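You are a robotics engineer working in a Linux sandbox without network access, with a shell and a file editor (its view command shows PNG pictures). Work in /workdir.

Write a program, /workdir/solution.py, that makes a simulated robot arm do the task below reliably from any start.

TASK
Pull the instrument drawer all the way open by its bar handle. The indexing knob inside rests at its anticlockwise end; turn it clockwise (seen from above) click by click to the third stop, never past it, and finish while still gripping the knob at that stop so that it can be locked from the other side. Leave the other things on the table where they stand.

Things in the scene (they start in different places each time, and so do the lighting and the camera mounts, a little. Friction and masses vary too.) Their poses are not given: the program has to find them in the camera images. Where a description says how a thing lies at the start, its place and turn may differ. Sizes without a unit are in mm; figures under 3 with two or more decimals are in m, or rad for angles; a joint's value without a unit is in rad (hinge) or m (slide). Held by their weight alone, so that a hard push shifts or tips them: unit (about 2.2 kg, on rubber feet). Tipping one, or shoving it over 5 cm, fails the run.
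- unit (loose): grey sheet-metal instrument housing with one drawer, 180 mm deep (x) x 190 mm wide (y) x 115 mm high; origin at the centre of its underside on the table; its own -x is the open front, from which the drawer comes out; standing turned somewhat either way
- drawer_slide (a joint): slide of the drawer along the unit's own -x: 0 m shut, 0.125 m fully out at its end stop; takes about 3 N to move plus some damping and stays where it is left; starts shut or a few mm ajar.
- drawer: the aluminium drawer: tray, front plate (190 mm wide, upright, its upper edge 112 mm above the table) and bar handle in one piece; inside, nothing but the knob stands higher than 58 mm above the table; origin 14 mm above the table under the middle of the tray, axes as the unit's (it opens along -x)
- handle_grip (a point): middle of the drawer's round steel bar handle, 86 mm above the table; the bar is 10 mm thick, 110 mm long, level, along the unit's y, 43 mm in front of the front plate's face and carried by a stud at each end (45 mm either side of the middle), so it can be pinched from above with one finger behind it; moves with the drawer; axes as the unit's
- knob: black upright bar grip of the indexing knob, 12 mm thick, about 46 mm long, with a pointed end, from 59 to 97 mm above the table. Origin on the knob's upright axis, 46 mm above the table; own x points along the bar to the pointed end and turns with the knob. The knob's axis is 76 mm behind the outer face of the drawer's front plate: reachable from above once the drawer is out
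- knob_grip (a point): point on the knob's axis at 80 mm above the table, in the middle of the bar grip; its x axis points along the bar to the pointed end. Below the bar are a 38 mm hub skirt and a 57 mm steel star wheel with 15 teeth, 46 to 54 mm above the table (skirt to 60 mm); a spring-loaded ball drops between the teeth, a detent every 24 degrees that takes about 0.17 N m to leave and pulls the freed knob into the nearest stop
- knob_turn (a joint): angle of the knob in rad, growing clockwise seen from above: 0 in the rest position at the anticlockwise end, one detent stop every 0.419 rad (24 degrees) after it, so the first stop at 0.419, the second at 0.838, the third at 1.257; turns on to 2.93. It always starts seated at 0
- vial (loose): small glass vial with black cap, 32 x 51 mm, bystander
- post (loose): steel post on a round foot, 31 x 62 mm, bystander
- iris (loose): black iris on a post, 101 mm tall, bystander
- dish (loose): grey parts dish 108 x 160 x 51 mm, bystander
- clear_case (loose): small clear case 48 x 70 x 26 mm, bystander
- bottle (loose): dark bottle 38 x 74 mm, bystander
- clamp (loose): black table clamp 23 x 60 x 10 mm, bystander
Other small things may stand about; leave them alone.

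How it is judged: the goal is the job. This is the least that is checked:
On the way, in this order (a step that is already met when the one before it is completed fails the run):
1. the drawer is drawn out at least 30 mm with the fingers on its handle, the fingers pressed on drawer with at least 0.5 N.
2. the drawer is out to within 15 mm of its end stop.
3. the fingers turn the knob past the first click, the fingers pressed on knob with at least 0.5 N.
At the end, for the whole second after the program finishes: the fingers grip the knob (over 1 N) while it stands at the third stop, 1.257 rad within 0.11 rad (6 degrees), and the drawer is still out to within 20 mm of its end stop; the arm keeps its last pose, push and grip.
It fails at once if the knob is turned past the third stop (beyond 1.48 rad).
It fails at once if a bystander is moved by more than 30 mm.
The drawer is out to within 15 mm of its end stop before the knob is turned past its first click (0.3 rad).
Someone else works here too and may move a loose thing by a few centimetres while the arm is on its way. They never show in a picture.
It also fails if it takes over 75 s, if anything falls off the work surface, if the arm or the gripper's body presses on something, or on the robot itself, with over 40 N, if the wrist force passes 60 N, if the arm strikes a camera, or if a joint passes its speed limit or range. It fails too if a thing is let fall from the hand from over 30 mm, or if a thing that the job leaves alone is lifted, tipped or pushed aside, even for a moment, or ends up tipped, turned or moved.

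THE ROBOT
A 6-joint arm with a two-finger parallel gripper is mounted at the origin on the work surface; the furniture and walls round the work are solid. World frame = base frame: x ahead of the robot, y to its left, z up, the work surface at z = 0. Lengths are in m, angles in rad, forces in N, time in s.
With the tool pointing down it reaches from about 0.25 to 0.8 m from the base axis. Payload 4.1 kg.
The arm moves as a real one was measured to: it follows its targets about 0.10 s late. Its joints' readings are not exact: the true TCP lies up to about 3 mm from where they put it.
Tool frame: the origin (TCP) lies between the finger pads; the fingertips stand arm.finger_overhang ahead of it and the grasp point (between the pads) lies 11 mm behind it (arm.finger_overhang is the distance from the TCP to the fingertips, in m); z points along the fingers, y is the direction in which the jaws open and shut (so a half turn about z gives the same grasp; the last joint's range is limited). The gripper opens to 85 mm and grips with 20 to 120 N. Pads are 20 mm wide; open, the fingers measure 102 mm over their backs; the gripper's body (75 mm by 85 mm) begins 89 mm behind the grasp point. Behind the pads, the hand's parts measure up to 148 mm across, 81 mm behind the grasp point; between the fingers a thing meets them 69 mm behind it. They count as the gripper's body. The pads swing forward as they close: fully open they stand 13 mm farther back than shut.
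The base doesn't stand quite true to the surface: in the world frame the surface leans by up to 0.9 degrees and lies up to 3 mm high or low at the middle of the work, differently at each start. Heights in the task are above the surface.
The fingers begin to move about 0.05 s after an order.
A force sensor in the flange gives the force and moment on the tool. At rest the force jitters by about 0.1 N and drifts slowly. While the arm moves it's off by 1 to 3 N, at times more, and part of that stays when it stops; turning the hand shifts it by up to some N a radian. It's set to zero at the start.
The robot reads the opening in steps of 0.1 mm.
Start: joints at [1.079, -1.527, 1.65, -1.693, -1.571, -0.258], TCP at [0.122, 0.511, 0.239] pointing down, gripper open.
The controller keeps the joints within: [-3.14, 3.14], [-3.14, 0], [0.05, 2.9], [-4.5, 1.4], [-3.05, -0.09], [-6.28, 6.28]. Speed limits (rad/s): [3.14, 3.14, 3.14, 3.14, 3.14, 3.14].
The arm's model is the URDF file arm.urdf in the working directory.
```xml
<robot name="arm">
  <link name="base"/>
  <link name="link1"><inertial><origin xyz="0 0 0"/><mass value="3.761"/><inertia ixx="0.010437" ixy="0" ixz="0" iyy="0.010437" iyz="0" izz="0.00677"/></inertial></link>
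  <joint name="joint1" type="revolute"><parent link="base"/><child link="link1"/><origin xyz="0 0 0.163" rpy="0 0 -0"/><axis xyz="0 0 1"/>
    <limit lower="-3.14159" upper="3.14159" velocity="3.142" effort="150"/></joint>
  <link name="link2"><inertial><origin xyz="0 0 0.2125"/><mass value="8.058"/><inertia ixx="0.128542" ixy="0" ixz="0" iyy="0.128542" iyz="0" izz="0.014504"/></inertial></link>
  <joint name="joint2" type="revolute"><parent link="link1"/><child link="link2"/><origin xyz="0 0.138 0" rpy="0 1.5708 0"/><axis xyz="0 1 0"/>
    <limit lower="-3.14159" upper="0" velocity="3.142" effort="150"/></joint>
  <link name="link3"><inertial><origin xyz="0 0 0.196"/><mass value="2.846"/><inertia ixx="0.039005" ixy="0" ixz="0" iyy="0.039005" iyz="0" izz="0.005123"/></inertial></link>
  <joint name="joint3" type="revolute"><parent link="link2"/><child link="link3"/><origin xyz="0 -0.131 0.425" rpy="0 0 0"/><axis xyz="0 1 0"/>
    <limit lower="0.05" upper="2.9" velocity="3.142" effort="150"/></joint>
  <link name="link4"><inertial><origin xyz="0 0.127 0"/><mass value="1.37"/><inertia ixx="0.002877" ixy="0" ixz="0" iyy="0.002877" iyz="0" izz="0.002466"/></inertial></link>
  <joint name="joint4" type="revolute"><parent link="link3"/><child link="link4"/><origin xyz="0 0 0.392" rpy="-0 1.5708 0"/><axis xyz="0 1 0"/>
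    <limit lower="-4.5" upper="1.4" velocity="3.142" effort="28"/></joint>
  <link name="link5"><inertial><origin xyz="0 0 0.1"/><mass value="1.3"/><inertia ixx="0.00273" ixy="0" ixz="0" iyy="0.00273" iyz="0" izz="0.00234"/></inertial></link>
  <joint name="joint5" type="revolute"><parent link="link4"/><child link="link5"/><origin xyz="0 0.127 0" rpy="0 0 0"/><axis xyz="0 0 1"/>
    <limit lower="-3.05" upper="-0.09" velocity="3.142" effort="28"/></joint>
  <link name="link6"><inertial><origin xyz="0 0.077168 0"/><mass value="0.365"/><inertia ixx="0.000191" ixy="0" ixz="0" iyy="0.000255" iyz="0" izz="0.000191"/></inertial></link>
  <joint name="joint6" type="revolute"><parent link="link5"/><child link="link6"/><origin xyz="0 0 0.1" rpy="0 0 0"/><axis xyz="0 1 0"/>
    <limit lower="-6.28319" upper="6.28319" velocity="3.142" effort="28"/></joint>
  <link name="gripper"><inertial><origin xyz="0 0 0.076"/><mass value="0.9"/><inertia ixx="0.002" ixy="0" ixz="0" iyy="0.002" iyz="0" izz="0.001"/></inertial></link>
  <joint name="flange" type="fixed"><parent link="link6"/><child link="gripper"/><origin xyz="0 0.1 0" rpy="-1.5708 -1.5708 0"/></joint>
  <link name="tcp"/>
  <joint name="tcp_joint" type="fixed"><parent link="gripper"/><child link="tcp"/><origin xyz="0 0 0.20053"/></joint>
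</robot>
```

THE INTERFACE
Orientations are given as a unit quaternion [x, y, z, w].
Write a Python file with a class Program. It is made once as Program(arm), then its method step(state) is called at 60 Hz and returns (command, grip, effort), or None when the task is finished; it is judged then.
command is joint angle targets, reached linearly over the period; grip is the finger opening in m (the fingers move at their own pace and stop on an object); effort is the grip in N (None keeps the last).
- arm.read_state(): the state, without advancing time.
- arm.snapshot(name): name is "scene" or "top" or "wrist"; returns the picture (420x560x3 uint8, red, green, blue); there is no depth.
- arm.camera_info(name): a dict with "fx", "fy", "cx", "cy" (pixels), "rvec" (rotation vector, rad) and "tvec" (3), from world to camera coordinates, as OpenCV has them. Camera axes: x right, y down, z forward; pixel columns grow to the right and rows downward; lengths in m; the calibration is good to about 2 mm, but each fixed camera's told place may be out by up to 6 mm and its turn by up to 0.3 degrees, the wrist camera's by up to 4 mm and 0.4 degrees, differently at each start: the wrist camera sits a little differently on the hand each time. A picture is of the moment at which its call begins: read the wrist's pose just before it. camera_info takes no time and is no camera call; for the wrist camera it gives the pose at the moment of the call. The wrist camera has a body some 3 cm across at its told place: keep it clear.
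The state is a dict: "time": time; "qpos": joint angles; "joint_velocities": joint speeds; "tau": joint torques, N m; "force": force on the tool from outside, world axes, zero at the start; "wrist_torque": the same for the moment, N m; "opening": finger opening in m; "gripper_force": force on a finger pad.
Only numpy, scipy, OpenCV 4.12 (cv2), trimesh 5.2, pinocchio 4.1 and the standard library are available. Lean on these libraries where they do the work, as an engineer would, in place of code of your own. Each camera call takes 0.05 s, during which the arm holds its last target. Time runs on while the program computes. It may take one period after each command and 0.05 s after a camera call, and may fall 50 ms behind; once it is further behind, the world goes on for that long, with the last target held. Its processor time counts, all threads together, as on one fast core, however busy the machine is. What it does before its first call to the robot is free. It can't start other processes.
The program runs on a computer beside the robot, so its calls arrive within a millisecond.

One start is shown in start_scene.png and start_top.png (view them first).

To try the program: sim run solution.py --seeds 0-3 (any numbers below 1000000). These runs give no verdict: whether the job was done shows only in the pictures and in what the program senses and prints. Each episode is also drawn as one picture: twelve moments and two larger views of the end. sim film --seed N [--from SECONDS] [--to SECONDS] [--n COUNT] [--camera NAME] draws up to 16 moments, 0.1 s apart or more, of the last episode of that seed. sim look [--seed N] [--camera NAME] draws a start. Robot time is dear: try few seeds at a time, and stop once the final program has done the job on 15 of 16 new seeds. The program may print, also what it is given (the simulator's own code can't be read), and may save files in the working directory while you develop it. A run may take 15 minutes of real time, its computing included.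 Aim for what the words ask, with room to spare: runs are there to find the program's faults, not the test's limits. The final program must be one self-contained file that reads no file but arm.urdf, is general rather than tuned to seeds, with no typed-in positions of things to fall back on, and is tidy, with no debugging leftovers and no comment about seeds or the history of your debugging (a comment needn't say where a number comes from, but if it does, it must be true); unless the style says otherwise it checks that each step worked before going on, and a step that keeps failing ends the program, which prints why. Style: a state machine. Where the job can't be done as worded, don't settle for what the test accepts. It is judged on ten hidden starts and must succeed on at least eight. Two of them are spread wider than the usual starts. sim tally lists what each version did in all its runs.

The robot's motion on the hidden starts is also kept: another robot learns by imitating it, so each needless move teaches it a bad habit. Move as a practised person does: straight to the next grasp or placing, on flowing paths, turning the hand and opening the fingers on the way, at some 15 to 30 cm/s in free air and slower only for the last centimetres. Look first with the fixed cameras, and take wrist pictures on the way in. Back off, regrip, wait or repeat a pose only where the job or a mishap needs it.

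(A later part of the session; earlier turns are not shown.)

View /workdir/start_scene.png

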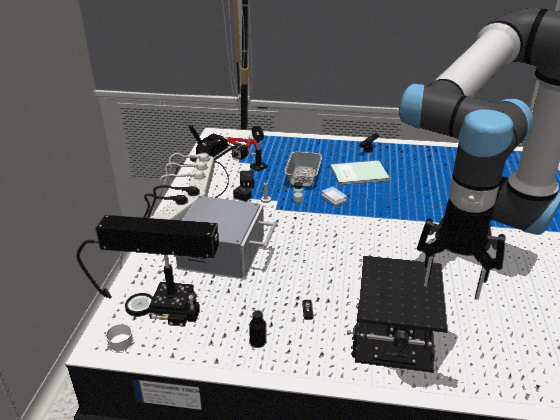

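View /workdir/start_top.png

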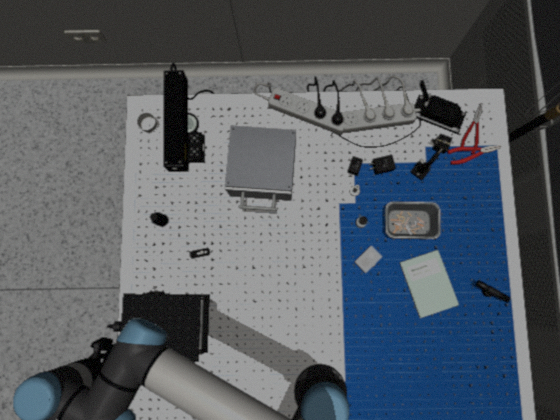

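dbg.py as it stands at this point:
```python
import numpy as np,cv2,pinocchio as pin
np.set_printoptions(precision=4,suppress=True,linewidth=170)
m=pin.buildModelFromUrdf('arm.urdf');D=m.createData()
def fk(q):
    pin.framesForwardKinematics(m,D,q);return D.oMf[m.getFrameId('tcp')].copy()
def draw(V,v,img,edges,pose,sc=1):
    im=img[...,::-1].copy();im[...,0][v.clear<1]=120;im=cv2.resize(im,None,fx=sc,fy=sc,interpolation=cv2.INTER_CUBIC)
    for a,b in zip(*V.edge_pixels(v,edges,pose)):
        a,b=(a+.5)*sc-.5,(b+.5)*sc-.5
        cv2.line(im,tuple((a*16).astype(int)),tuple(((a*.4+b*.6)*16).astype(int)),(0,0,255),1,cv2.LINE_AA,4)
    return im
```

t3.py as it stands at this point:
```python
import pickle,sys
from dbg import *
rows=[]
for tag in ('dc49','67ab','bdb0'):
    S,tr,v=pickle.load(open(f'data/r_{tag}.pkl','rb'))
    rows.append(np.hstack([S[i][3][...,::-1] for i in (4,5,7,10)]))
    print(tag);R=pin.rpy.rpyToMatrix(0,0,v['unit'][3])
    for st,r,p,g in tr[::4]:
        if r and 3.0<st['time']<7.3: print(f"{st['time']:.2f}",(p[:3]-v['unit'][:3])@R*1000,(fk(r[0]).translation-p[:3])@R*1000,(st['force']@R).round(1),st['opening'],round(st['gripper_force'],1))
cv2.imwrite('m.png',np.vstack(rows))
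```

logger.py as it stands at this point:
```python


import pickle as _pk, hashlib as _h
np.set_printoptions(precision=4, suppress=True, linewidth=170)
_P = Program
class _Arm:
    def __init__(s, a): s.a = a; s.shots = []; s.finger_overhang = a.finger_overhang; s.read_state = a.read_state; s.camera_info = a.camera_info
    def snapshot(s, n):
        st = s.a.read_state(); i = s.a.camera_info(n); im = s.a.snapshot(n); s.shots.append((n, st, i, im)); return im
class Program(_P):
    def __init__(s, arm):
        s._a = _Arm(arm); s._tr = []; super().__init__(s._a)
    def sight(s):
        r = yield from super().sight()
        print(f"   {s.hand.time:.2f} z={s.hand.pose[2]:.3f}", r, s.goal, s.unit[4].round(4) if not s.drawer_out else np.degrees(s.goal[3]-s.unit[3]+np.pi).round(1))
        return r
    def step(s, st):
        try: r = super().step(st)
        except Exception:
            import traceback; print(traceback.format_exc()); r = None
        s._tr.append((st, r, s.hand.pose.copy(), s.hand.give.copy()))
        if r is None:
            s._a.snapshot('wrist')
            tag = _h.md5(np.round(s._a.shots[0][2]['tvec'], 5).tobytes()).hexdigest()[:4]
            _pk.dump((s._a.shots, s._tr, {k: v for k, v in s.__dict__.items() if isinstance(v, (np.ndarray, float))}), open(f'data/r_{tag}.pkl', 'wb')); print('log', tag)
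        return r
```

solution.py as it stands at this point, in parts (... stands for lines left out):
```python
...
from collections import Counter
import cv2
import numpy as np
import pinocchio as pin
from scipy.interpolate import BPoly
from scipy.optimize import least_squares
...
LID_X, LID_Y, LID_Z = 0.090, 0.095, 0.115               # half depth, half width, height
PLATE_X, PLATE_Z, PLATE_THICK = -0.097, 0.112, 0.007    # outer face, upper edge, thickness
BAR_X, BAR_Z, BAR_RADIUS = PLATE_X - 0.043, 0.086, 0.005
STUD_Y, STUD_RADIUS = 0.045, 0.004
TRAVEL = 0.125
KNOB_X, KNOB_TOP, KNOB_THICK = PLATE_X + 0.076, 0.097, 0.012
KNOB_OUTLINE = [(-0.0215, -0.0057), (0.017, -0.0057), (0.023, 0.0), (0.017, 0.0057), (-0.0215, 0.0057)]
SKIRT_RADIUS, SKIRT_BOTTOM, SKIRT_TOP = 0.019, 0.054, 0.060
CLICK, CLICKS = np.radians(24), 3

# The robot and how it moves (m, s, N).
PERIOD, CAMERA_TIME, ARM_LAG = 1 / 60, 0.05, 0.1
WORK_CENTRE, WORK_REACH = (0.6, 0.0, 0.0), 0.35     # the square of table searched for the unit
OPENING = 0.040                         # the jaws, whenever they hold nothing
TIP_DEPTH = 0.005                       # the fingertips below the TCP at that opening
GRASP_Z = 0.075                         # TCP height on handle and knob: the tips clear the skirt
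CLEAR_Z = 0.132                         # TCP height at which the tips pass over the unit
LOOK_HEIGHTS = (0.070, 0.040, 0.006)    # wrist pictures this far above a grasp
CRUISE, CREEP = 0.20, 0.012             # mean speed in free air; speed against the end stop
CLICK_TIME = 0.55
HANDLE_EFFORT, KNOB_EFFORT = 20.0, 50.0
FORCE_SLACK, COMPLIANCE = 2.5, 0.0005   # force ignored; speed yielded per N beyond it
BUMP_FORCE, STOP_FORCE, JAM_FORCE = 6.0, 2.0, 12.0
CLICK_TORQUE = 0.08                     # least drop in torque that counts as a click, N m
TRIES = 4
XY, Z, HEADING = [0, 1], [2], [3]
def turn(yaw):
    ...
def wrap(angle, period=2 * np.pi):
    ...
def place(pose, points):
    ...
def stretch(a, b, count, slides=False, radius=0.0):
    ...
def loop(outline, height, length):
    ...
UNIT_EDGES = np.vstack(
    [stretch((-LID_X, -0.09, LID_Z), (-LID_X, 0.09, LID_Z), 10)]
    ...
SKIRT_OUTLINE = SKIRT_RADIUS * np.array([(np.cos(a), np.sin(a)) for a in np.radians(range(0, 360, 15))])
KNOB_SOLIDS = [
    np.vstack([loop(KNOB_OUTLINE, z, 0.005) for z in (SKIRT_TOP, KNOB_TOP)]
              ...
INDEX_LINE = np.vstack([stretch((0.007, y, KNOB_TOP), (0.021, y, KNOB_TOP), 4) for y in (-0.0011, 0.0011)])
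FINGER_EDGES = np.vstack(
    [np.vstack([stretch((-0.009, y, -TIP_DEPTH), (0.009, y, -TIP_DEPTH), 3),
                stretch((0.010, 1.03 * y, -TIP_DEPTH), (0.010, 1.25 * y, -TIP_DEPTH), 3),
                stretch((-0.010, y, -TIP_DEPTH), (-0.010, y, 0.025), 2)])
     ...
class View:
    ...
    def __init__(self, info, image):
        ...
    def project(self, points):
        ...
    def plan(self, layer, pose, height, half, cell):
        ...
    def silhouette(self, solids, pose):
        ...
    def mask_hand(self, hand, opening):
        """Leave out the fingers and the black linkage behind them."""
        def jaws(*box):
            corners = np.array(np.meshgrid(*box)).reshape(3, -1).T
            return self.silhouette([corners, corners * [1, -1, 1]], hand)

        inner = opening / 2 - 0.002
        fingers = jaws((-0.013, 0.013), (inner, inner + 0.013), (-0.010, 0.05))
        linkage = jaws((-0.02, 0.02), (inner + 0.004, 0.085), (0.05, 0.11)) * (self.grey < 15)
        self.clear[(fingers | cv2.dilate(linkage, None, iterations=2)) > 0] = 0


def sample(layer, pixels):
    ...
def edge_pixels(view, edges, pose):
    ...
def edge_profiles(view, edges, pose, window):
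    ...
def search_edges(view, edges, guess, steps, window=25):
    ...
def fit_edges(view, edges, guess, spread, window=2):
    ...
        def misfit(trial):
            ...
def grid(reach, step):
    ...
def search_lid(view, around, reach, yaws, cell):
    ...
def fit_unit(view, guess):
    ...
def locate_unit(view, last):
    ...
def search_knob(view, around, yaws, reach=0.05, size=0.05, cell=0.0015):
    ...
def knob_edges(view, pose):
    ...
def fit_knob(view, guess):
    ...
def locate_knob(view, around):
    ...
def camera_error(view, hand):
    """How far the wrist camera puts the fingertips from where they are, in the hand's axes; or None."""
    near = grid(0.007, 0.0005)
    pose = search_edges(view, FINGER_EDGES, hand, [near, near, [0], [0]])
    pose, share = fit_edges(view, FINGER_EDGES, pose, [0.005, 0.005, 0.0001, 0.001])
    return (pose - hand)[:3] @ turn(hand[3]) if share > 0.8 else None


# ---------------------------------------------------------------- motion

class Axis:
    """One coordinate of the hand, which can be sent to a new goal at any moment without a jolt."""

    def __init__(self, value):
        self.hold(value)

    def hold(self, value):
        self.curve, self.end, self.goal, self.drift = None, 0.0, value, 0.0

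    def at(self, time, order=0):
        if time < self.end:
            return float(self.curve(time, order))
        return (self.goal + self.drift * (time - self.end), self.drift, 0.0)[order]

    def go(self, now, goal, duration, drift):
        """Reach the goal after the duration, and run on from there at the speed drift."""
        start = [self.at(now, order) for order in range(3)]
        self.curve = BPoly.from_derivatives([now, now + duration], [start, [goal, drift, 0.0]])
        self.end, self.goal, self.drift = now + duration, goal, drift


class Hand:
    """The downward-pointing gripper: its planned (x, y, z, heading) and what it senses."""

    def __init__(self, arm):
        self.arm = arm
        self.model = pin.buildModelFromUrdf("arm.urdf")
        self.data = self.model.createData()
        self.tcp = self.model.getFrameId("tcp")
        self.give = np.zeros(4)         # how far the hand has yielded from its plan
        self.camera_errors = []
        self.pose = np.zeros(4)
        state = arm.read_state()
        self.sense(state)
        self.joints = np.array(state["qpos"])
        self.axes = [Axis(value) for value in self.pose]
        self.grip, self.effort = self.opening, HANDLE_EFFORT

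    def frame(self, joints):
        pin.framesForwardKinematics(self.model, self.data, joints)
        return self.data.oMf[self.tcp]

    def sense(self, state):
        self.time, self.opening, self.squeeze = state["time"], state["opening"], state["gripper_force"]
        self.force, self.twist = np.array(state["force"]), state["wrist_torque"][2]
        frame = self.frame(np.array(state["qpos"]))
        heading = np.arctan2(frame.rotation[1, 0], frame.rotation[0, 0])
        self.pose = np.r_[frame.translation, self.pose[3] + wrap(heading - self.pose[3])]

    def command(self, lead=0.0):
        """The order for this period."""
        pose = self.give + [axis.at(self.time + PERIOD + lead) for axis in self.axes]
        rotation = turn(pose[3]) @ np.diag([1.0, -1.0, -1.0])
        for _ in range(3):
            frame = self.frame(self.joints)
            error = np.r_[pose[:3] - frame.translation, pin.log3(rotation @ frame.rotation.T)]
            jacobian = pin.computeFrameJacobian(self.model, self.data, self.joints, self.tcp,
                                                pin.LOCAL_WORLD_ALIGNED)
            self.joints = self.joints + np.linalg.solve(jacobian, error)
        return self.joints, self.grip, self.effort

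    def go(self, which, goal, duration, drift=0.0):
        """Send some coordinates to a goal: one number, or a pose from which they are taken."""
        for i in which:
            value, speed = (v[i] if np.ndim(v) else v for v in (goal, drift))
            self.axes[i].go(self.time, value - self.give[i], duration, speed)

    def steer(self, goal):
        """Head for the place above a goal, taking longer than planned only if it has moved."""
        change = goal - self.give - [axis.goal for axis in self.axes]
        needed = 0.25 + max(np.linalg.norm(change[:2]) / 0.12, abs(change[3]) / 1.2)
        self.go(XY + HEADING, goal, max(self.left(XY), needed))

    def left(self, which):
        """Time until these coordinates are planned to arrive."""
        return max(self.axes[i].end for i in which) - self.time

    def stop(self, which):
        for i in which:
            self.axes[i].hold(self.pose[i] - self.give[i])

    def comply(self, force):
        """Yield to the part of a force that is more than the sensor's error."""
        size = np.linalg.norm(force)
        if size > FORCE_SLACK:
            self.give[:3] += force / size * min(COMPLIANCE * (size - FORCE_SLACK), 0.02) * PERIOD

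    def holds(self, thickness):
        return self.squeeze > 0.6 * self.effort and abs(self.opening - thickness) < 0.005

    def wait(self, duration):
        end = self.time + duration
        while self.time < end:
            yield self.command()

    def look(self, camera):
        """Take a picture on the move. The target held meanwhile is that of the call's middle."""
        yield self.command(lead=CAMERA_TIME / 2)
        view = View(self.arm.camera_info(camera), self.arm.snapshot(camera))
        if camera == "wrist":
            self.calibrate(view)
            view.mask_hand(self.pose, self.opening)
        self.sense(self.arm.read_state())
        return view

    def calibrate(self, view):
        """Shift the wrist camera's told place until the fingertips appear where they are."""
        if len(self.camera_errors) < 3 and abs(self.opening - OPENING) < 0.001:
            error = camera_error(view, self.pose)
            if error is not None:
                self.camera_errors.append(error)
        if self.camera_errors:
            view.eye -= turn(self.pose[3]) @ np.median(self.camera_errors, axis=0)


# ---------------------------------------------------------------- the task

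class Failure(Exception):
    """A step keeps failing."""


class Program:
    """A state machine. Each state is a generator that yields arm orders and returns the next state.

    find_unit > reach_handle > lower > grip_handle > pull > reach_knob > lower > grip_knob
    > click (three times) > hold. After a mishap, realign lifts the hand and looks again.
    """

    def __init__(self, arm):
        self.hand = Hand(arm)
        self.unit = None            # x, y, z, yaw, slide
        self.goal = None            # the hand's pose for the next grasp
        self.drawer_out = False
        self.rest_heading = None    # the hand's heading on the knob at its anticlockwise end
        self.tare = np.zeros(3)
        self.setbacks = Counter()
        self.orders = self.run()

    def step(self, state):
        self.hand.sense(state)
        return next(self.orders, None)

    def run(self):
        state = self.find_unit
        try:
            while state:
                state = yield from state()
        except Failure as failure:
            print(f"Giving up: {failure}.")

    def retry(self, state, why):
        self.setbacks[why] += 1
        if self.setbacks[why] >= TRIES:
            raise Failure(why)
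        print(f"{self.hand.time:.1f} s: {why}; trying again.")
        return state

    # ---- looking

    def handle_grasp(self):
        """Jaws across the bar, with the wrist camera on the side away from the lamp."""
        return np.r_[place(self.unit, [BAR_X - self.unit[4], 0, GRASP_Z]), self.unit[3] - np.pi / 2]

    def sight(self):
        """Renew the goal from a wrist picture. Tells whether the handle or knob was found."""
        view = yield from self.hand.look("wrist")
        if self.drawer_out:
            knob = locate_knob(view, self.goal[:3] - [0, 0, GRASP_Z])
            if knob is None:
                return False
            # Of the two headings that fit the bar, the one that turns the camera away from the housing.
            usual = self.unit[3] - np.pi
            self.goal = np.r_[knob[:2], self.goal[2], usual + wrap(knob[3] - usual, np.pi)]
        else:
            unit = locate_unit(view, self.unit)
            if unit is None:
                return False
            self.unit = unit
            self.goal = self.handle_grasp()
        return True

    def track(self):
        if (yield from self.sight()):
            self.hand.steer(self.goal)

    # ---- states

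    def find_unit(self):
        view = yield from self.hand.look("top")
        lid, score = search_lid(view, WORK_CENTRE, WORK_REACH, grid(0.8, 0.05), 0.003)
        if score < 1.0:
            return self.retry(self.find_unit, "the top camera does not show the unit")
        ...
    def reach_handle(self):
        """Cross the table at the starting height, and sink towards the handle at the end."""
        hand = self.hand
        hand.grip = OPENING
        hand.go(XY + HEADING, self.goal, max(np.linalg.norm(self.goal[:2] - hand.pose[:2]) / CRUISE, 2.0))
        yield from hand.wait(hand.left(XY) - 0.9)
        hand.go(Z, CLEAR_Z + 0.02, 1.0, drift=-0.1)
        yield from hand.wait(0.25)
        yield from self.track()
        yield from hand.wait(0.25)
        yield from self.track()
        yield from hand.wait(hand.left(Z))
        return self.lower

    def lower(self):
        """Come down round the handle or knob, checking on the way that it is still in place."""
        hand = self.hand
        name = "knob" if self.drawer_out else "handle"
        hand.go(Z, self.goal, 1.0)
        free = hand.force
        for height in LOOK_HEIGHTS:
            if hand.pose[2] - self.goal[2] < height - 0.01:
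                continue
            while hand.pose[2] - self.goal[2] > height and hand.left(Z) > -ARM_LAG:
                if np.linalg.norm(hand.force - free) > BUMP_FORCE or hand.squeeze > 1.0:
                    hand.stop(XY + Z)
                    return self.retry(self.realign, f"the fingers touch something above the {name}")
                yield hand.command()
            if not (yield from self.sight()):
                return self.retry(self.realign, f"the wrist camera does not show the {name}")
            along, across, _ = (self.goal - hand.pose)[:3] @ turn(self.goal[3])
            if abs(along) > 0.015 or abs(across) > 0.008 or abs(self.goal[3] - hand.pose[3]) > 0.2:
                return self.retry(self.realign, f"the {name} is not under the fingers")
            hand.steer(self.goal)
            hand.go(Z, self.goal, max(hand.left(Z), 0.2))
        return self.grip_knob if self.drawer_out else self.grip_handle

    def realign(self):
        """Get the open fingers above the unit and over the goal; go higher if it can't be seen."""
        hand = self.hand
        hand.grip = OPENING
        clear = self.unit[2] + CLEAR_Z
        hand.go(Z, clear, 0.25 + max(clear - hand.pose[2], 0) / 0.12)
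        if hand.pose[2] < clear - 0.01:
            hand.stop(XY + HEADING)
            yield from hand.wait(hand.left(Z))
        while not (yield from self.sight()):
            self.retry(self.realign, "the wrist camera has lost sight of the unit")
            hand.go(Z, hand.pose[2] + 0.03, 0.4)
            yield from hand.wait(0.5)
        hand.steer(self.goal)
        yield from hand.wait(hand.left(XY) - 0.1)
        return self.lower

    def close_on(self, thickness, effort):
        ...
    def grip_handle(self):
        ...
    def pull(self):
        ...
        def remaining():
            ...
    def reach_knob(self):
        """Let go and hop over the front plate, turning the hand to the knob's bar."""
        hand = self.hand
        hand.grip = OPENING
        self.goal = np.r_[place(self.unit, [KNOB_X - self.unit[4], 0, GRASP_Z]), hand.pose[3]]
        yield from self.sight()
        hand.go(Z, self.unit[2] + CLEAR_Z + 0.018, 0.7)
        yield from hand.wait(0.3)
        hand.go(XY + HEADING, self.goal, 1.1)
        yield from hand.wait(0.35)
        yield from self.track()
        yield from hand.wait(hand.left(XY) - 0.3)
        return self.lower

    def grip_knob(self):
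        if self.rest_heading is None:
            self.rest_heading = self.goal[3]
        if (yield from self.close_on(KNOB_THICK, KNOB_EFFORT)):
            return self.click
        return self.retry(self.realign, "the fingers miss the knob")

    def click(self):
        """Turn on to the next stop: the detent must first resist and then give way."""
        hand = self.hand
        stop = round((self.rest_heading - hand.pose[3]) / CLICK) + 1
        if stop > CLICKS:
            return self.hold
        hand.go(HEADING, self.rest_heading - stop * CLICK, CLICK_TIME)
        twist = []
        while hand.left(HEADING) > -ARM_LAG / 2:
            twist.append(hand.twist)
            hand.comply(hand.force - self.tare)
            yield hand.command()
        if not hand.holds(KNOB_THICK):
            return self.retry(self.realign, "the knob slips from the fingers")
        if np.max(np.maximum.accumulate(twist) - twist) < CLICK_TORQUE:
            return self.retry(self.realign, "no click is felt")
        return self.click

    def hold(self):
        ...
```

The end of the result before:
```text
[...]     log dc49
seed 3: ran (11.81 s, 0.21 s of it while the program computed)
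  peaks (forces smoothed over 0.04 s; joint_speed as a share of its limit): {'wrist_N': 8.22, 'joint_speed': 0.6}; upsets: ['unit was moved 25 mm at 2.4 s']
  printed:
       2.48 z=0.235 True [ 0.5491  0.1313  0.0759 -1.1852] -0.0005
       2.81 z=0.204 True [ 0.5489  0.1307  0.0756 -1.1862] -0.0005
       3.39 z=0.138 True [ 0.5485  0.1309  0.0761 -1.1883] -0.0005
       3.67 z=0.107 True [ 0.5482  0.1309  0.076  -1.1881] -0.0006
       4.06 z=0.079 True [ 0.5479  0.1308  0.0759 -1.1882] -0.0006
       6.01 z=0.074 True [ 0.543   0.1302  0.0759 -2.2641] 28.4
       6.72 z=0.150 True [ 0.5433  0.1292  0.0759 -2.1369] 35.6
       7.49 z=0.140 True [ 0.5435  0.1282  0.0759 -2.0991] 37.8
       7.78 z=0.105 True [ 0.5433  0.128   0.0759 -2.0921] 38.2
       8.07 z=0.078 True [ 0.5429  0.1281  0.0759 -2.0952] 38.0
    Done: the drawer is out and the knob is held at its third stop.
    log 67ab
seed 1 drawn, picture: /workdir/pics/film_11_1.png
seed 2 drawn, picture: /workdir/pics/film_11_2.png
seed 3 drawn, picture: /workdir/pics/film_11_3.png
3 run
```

```bash
cd /workdir; cat > plot.py <<'E'
import pickle,sys,solution as V
from dbg import *
def panel(series,xr,yr,title,w=600,h=230):
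    im=np.full((h,w,3),255,np.uint8);f=lambda x,y:np.c_[(x-xr[0])/(xr[1]-xr[0])*w,h-(y-yr[0])/(yr[1]-yr[0])*h].astype(np.int32)
    cv2.polylines(im,[f(np.array(xr),np.zeros(2))],0,(170,)*3)
    for gx in (np.arange(0,80,24) if xr[1]>50 else np.arange(0,20)): cv2.polylines(im,[f(np.array([gx,gx]),np.array(yr))],0,(210,)*3)
    for (x,y),c in zip(series,[(0,0,255),(0,150,0),(255,0,0),(0,0,0)]): cv2.polylines(im,[f(x,y)],0,c,1,cv2.LINE_AA)
    cv2.putText(im,f'{title} {yr}',(5,14),0,.45,(0,0,0));cv2.rectangle(im,(0,0),(w-1,h-1),(0,0,0));return im
rows=[]
for tag in sys.argv[1:]:
    S,tr,va=pickle.load(open(f'data/r_{tag}.pkl','rb'));R=V.turn(va['unit'][3])
    t=np.array([x[0]['time'] for x in tr]);P=np.array([x[2] for x in tr]);F=np.array([x[0]['force'] for x in tr])@R;M=np.array([x[0]['wrist_torque'][2] for x in tr]);G=np.array([x[3][:3] for x in tr])@R
    sq=np.array([x[0]['gripper_force'] for x in tr]);k=sq>30
    sp=np.linalg.norm(np.diff(P[:,:3],axis=0),axis=1)/np.diff(t)
    ang=np.degrees(va['rest_heading']-P[:,3])
    rows.append(np.hstack([panel([(t,F[:,i]) for i in range(3)],(0,12),(-14,14),tag+' force'),panel([(t[1:],sp),(t,P[:,2]),(t[1:],np.abs(np.diff(P[:,3]))/np.diff(t)/10)],(0,12),(0,.45),'speed z'),panel([(ang[k],M[k])],(-5,80),(-.4,.4),'torque')]))
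    print(tag,'give',G[k][0]*1e3,G[-1]*1e3,'open',tr[-1][0]['opening'],'slide',va['unit'][4],'ang',ang[-1],'Mend',M[-1]-M[k.argmax()-15])
cv2.imwrite('m.png',np.vstack(rows))
E
python3 plot.py c095 dc49 67ab
```

View /workdir/m.png

View /workdir/pics/film_11_2.png

```text
c095 give [-0.0166  0.5595  0.3117] [0.1362 0.5378 0.5383] open 0.00924 slide 0.12586408888239492 ang 71.97033931027387 Mend 0.0959557333670649
dc49 give [-0.0268  0.3632 -0.2529] [-0.0708  0.3622 -0.1613] open 0.00935 slide 0.12496394149285828 ang 71.98388833542802 Mend 0.04322015483078652
67ab give [-0.067   0.5543 -1.5703] [-0.0722  1.0754 -1.3425] open 0.009130000000000001 slide 0.12400343719880125 ang 71.9865998897971 Mend -0.10819211015087662
```

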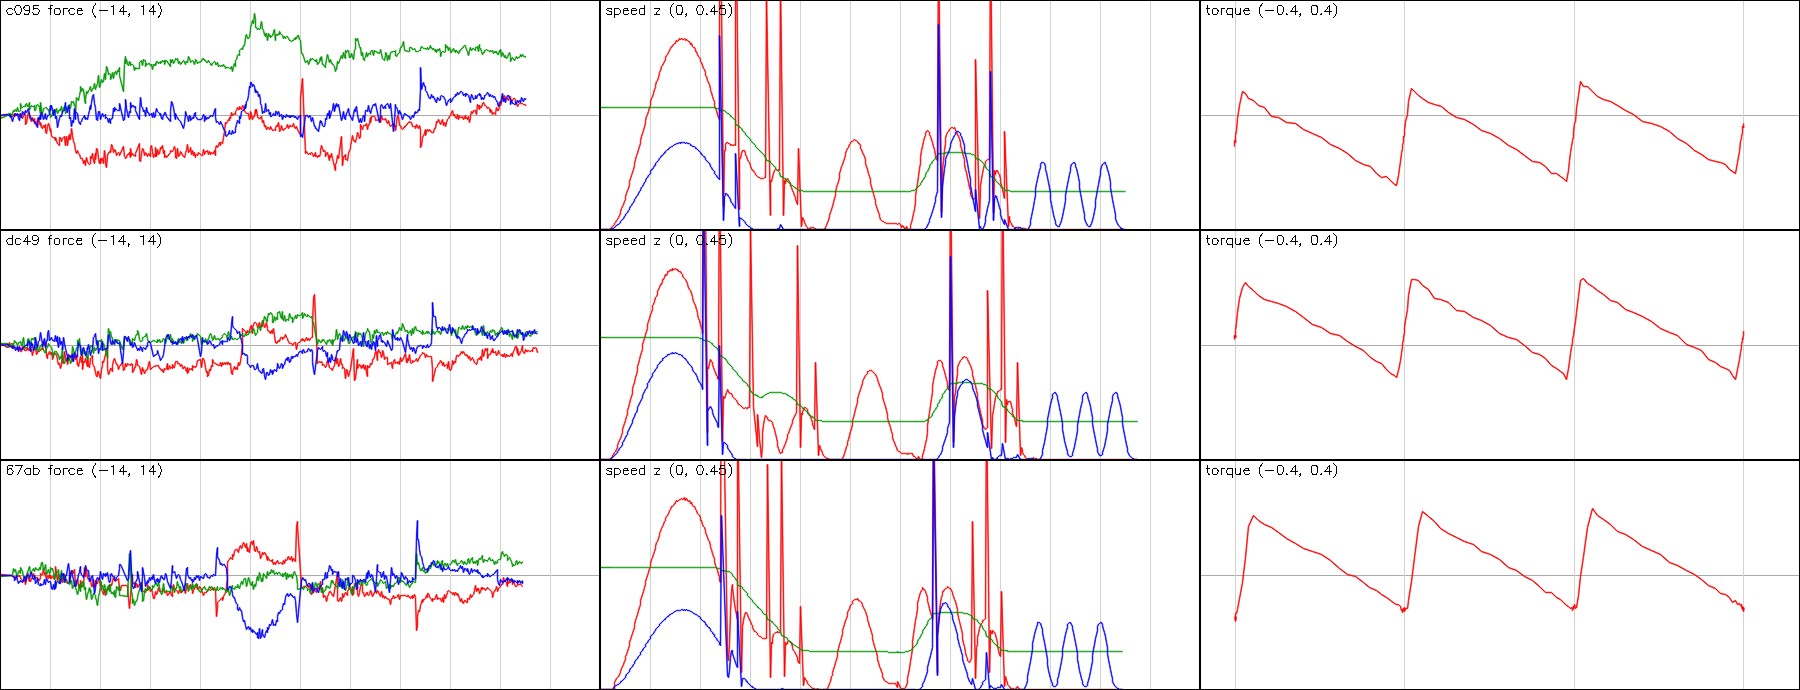

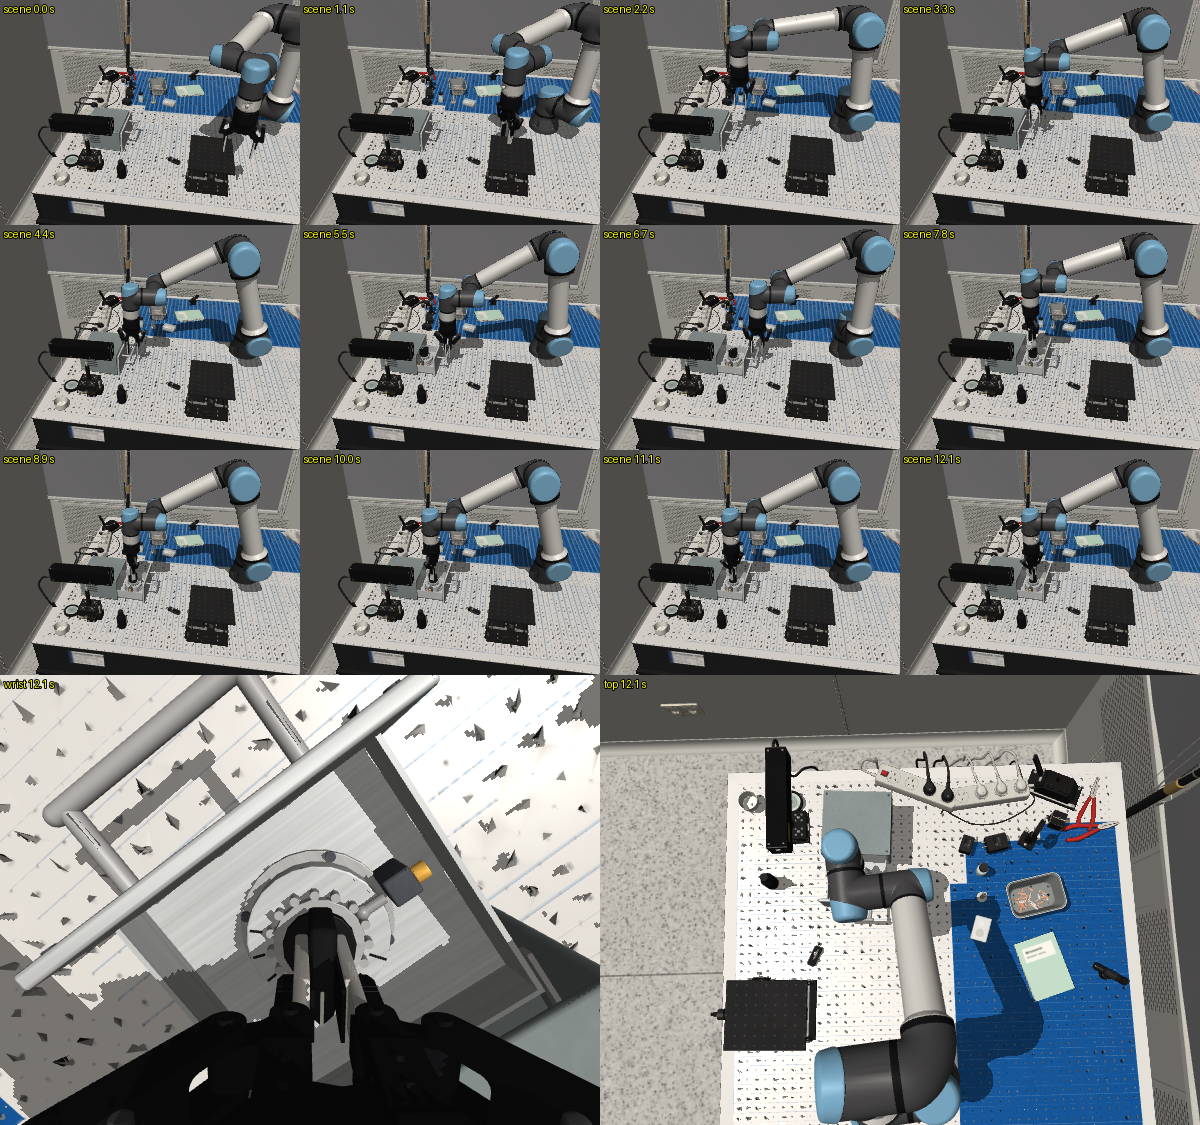

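```bash
cd /workdir; cat > t7.py <<'E'
import pickle,time,sys,solution as V
from dbg import *
def hp(st):
    h=fk(st['qpos']);return np.r_[h.translation,np.arctan2(h.rotation[1,0],h.rotation[0,0])]
rows=[]
for tag in sys.argv[1:]:
    S,tr,va=pickle.load(open(f'data/r_{tag}.pkl','rb'));u=va['unit'].copy();r=[]
    E=[V.camera_error(V.View(*S[i][2:]),hp(S[i][1])) for i in (1,2,3)];e=np.median([x for x in E if x is not None],0);print(tag,e)
    for s in S[-6:-1]:
        v=V.View(*s[2:]);h=hp(s[1]);v.eye-=V.turn(h[3])@e;v.mask_hand(h,s[1]['opening'])
        c=V.place(u,[V.KNOB_X-u[4],0,0]);t=time.process_time();k=V.locate_knob(v,c);t=time.process_time()-t
        ro,sc=V.search_knob(v,c,np.radians(range(0,180,10)))
        print('  ',round(sc,2),np.degrees(ro[3]-u[3]).round(1),k is not None and (np.degrees(V.wrap(k[3]-u[3])).round(1),((k[:3]-c)@V.turn(u[3])*1e3).round(1)),round(t,3))
        if k is None:k=ro
        im=draw(V,v,(np.sqrt(s[3]/255)*255).astype(np.uint8),V.knob_edges(v,k),k,3);x,y=(v.project(k[:3]+[0,0,.075])*3).astype(int);r.append(np.pad(im,((200,200),(200,200),(0,0)))[y:y+400,x:x+400])
    rows.append(np.hstack(r))
cv2.imwrite('m.png',np.vstack(rows))
E
python3 t7.py c095 dc49 67ab
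```

View /workdir/m.png

```text
c095 [-0.0011  0.0031  0.    ]
   0.83 28.2 (np.float64(-140.8), array([ 0.2,  1.5, -0. ])) 0.049
   1.05 38.2 (np.float64(30.7), array([ 1.1,  0.9, -0. ])) 0.037
   0.63 38.2 (np.float64(35.8), array([ 0.9, -0.8, -0. ])) 0.039
   0.71 38.2 (np.float64(36.5), array([ 0.7, -0.9, -0. ])) 0.034
   0.75 38.2 (np.float64(35.7), array([ 0.4, -0.7, -0.1])) 0.034
dc49 [-0.0021 -0.0003  0.    ]
   0.85 32.7 (np.float64(39.9), array([ 0.4,  1.7, -0. ])) 0.035
   0.9 32.7 (np.float64(-145.5), array([ 0.7,  0.6, -0. ])) 0.034
   0.83 32.7 (np.float64(36.0), array([ 0.7, -0.3, -0. ])) 0.043
   0.8 32.7 (np.float64(36.5), array([ 0.4, -0.6, -0.1])) 0.044
   0.82 32.7 (np.float64(36.2), array([ 0.3, -0.5, -0.1])) 0.05
67ab [0.0004 0.0003 0.    ]
   0.77 28.1 (np.float64(28.4), array([ 0.9,  1.3, -0. ])) 0.04
   0.71 38.1 (np.float64(34.6), array([ 0.7,  0.2, -0. ])) 0.041
   1.12 38.1 (np.float64(37.7), array([ 0.5, -0.9, -0. ])) 0.039
   1.07 38.1 (np.float64(38.2), array([ 0.3, -0.9, -0.1])) 0.034
   0.99 38.1 (np.float64(38.0), array([-0. , -0.7, -0.1])) 0.032
```

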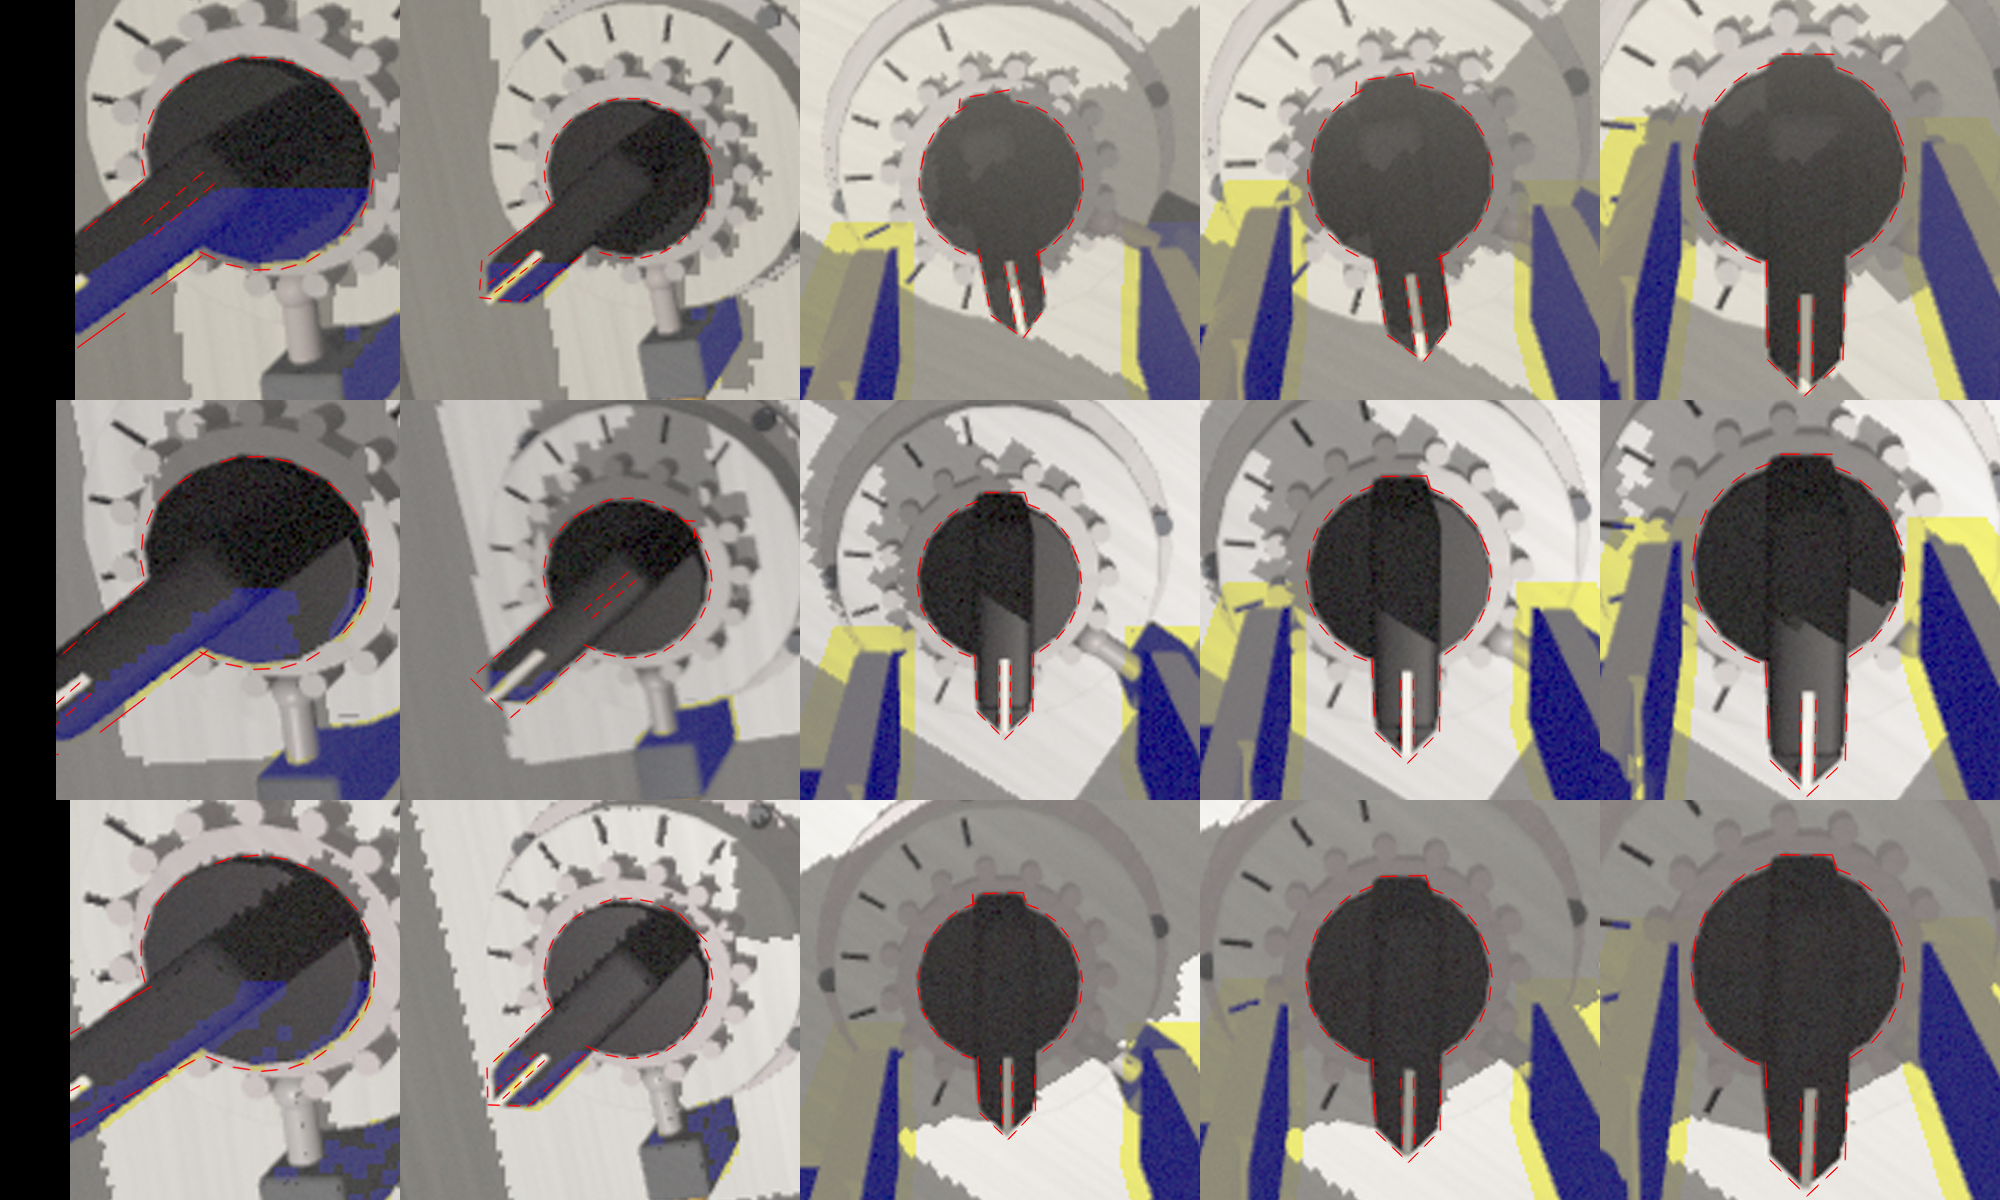

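```bash
cd /workdir; python3 - <<'E'
s=open('solution.py').read()
def rep(a,b):
    global s
    assert s.count(a)==1,a
    s=s.replace(a,b)
rep('''        linkage = jaws((-0.02, 0.02), (inner + 0.004, 0.085), (0.05, 0.11)) * (self.grey < 15)
''','''        linkage = (jaws((-0.014, 0.014), (inner, inner + 0.028), (0.035, 0.08))
                   | jaws((-0.012, 0.012), (inner, 0.085), (0.065, 0.11))) * (self.grey < 15)
''')
rep("CLEAR_Z = 0.132 ","CLEAR_Z = 0.129 ")
rep("CRUISE, CREEP = 0.20, 0.012             # mean speed in free air; speed against the end stop","CRUISE, SINK, CREEP = 0.28, 0.085, 0.012    # across the table; down to a grasp; to the end stop")
rep('''        self.pose = np.zeros(4)
        state = arm.read_state()
''','''        self.pose = np.zeros(4)
        state = arm.read_state()
        self.time = self.world_time = state["time"]
''')
rep('''        self.time, self.opening, self.squeeze = state["time"], state["opening"], state["gripper_force"]
''','''        # The plan's clock waits for a slow computation, so that the arm never has to race after it.
        self.time += min(state["time"] - self.world_time, CAMERA_TIME)
        self.world_time, self.opening, self.squeeze = state["time"], state["opening"], state["gripper_force"]
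''')
rep('''        hand.go(XY + HEADING, self.goal, max(np.linalg.norm(self.goal[:2] - hand.pose[:2]) / CRUISE, 2.0))
        yield from hand.wait(hand.left(XY) - 0.9)
        hand.go(Z, CLEAR_Z + 0.02, 1.0, drift=-0.1)
''','''        speed_up, slow_down = 0.7, 1.2
        way = self.goal - hand.pose
        span = max(np.linalg.norm(way[:2]) / CRUISE, 1.8)
        velocity = way / span
        hand.go(XY + HEADING, hand.pose + velocity * speed_up / 2, speed_up, drift=velocity)
        yield from hand.wait(span + (speed_up - slow_down) / 2)
        hand.go(XY + HEADING, self.goal, slow_down)
        yield from hand.wait(0.3)
        hand.go(Z, CLEAR_Z + 0.02, 1.0, drift=-SINK)
''')
rep('''        hand.go(Z, self.goal, 1.0)
        free''','''        hand.go(Z, self.goal, 1.1)
        free''')
rep('''        hand.go(Z, clear, 0.25 + max(clear - hand.pose[2], 0) / 0.12)
        if hand.pose[2] < clear - 0.01:
            hand.stop(XY + HEADING)
            yield from hand.wait(hand.left(Z))
''','''        hand.stop(Z)
        if hand.pose[2] < clear:
            hand.stop(XY + HEADING)
            hand.go(Z, clear, 0.2 + (clear - hand.pose[2]) / 0.12)
            yield from hand.wait(hand.left(Z))
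''')
rep("CLEAR_Z + 0.018, 0.7","CLEAR_Z + 0.02, 0.7")
rep('''        hand.go(HEADING, self.rest_heading - stop * CLICK, CLICK_TIME)
        twist = []
        while hand.left(HEADING) > -ARM_LAG / 2:
            twist.append(hand.twist)
''','''        if stop == CLICKS:
            self.rest_heading += self.seat_error()
        hand.go(HEADING, self.rest_heading - stop * CLICK, CLICK_TIME)
        first = len(self.felt)
        while hand.left(HEADING) > -ARM_LAG / 2:
            self.felt.append((hand.pose[3], hand.twist))
''')
rep('''        if np.max(np.maximum.acc''','''        twist = np.array(self.felt)[first:, 1]
        if np.max(np.maximum.acc''')
rep('''    # ---- states
''','''    def seat_error(self):
        """How far the first stop was felt from where the pictures put it.

        Passing through a stop, the torque swings from its lowest to its highest within a few degrees.
        """
        felt = np.reshape(self.felt, (-1, 2)) - [self.rest_heading - CLICK, 0]
        offset, twist = felt[np.abs(felt[:, 0]) < CLICK / 3].T
        if len(offset) < 10:
            return 0.0
        before, after = offset[twist.argmin()], offset[twist.argmax()]
        return (before + after) / 2 if 0 < before - after < CLICK / 4 else 0.0

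    # ---- states
''')
rep("# ---- looking","# ---- looking and feeling")
rep('''        self.tare = np.zeros(3)
''','''        self.felt = []              # (heading, torque) while turning the knob
        self.tare = np.zeros(3)     # the force reading just before the jaws shut
''')
open('solution.py','w').write(s)
s=open('logger.py').read()
s=s.replace("    def step(s, st):","""    def seat_error(s):
        r = super().seat_error(); print('   seat', np.degrees(r).round(2)); return r
    def step(s, st):
        s.hand.sense(st); p0 = s.hand.pose.copy()""").replace("s.hand.pose.copy(), s.hand.give","p0, s.hand.give")
open('logger.py','w').write(s)
E
python3 t7.py c095 dc49 67ab; cat solution.py logger.py > dev.py; sim run dev.py --seeds 5-9
```

```text
c095 [-0.0011  0.0031  0.    ]
   1.07 28.2 (np.float64(-146.0), array([ 0.5,  1.4, -0. ])) 0.054
   1.08 38.2 (np.float64(35.1), array([ 0.8,  0.7, -0. ])) 0.051
   0.63 38.2 (np.float64(35.8), array([ 0.9, -0.8, -0. ])) 0.052
   0.71 38.2 (np.float64(36.5), array([ 0.7, -0.9, -0. ])) 0.052
   0.75 38.2 (np.float64(35.7), array([ 0.4, -0.7, -0.1])) 0.05
dc49 [-0.0021 -0.0003  0.    ]
   0.98 32.7 (np.float64(36.4), array([ 0.7,  1.3, -0.1])) 0.049
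   0.91 32.7 (np.float64(35.5), array([ 0.8,  0.3, -0.1])) 0.048
   0.83 32.7 (np.float64(36.0), array([ 0.7, -0.3, -0. ])) 0.049
   0.8 32.7 (np.float64(36.5), array([ 0.4, -0.6, -0.1])) 0.048
   0.82 32.7 (np.float64(36.2), array([ 0.3, -0.5, -0.1])) 0.05
67ab [0.0004 0.0003 0.    ]
   0.84 28.1 (np.float64(29.9), array([ 1.1,  1. , -0.1])) 0.05
   0.74 38.1 (np.float64(37.7), array([ 1. ,  0.6, -0. ])) 0.05
   1.12 38.1 (np.float64(37.7), array([ 0.5, -0.9, -0. ])) 0.049
   1.07 38.1 (np.float64(38.2), array([ 0.3, -0.9, -0.1])) 0.05
   0.99 38.1 (np.float64(38.0), array([-0. , -0.7, -0.1])) 0.048
seed 5: ran (11.97 s, 0.15 s of it while the program computed)
  peaks (forces smoothed over 0.04 s; joint_speed as a share of its limit): {'wrist_N': 7.47, 'joint_speed': 0.46}
  printed:
       2.43 z=0.234 True [ 0.5084  0.1036  0.0743 -1.9393] 0.0072
       2.75 z=0.201 True [ 0.5084  0.1033  0.0728 -1.9371] 0.0073
       3.35 z=0.136 True [ 0.5078  0.1034  0.0732 -1.9345] 0.0059
       3.67 z=0.105 True [ 0.5077  0.1038  0.0733 -1.9365] 0.0069
       4.07 z=0.076 True [ 0.5072  0.1031  0.073  -1.9356] 0.0058
       6.00 z=0.073 True [ 0.5091  0.1048  0.073  -2.8719] 36.4
       6.72 z=0.146 True [ 0.5092  0.1043  0.073  -2.8967] 34.9
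       7.48 z=0.139 True [ 0.5089  0.1029  0.073  -2.8905] 35.3
       7.82 z=0.102 True [ 0.5086  0.1028  0.073  -2.8766] 36.1
       8.13 z=0.076 True [ 0.5085  0.1028  0.073  -2.871 ] 36.4
       seat -0.55
    Done: the drawer is out and the knob is held at its third stop.
    log 1a32
seed 6: ran (11.8 s, 0.1 s of it while the program computed)
  peaks (forces smoothed over 0.04 s; joint_speed as a share of its limit): {'wrist_N': 7.24, 'joint_speed': 0.49}
  printed:
       2.25 z=0.233 True [ 0.4702  0.1842  0.0785 -1.514 ] 0.0091
       2.57 z=0.199 True [ 0.4691  0.1825  0.0807 -1.5115] 0.009
       3.07 z=0.144 True [ 0.4685  0.1829  0.0823 -1.5141] 0.0099
       3.38 z=0.116 True [ 0.4682  0.1831  0.0822 -1.5143] 0.0097
       3.85 z=0.085 True [ 0.4679  0.1831  0.0818 -1.514 ] 0.0094
       5.87 z=0.082 True [ 0.4712  0.1844  0.0818 -2.4493] 36.4
       6.58 z=0.154 True [ 0.4717  0.1838  0.0818 -2.4625] 35.7
       7.35 z=0.147 True [ 0.4713  0.1823  0.0818 -2.4448] 36.7
       7.68 z=0.111 True [ 0.471   0.1822  0.0818 -2.4404] 36.9
       8.00 z=0.084 True [ 0.4707  0.1822  0.0818 -2.4364] 37.2
       seat -0.79
    Done: the drawer is out and the knob is held at its third stop.
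    log 505b
seed 7: ran (11.82 s, 0.08 s of it while the program computed)
  peaks (forces smoothed over 0.04 s; joint_speed as a share of its limit): {'wrist_N': 8.31, 'joint_speed': 0.54}
  printed:
       2.28 z=0.234 True [ 0.4595  0.1175  0.0765 -1.403 ] 0.0031
       2.60 z=0.201 True [ 0.4587  0.1162  0.0789 -1.4036] 0.0031
       3.13 z=0.142 True [ 0.4584  0.1161  0.0791 -1.4052] 0.0028
       3.47 z=0.112 True [ 0.4582  0.1159  0.0783 -1.4032] -0.0006
       3.92 z=0.081 True [ 0.458   0.1159  0.0783 -1.4043] 0.0025
       5.93 z=0.078 True [ 0.4551  0.1172  0.0783 -2.3362] 36.6
       6.65 z=0.151 True [ 0.4548  0.1167  0.0783 -2.3501] 35.8
       7.40 z=0.144 True [ 0.4554  0.1152  0.0783 -2.3374] 36.5
       7.73 z=0.108 True [ 0.4551  0.1148  0.0783 -2.3255] 37.2
       8.05 z=0.081 True [ 0.4548  0.1147  0.0783 -2.3273] 37.1
       seat -0.73
    Done: the drawer is out and the knob is held at its third stop.
    log 7604
seed 8: ran (13.16 s, 0.09 s of it while the program computed)
  peaks (forces smoothed over 0.04 s; joint_speed as a share of its limit): {'wrist_N': 6.58, 'joint_speed': 0.51}; upsets: ['unit was moved 16 mm at 3.5 s']
  printed:
       2.38 z=0.234 True [ 0.51    0.1347  0.0752 -1.5263] 0.0091
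       2.70 z=0.201 True [ 0.5095  0.1351  0.0742 -1.5244] 0.0079
       3.28 z=0.138 True [ 0.5087  0.136   0.076  -1.5213] 0.0088
       3.60 z=0.108 True [ 0.5176  0.1489  0.0756 -1.5202] 0.0072
    3.6 s: the handle is not under the fingers; trying again.
       4.05 z=0.129 True [ 0.5177  0.1489  0.076  -1.5201] 0.0085
       4.90 z=0.109 True [ 0.5177  0.149   0.0753 -1.5189] 0.0074
       5.33 z=0.078 True [ 0.5176  0.1492  0.0753 -1.5188] 0.0073
       7.25 z=0.076 True [ 0.5201  0.1503  0.0753 -2.4643] 35.8
       7.97 z=0.148 True [ 0.5207  0.1496  0.0753 -2.4733] 35.3
       8.72 z=0.141 True [ 0.5202  0.1489  0.0753 -2.4571] 36.2
       9.05 z=0.105 True [ 0.5198  0.1486  0.0753 -2.4512] 36.6
       9.37 z=0.078 True [ 0.5198  0.1486  0.0753 -2.4504] 36.6
       seat -0.65
    Done: the drawer is out and the knob is held at its third stop.
    log 4778
seed 9: stopped at 3.81 s: the force at the wrist passed 60 N (3.81 s, 0.11 s of it while the program computed)
  peaks (forces smoothed over 0.04 s; joint_speed as a share of its limit): {'wrist_N': 61.86, 'joint_speed': 0.22}; upsets: ['unit was moved 22 mm at 3.6 s']
  printed:
       2.55 z=0.234 True [ 0.49    0.0522  0.0772 -1.3428] 0.0077
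       2.87 z=0.201 True [ 0.4883  0.0547  0.0784 -1.3401] 0.0076
       3.40 z=0.142 True [ 0.4876  0.0552  0.0778 -1.3373] 0.0058
seed 5 drawn, picture: /workdir/pics/film_16_5.png
seed 6 drawn, picture: /workdir/pics/film_16_6.png
seed 7 drawn, picture: /workdir/pics/film_16_7.png
seed 8 drawn, picture: /workdir/pics/film_16_8.png
seed 9 drawn, picture: /workdir/pics/film_16_9.png
5 run
```

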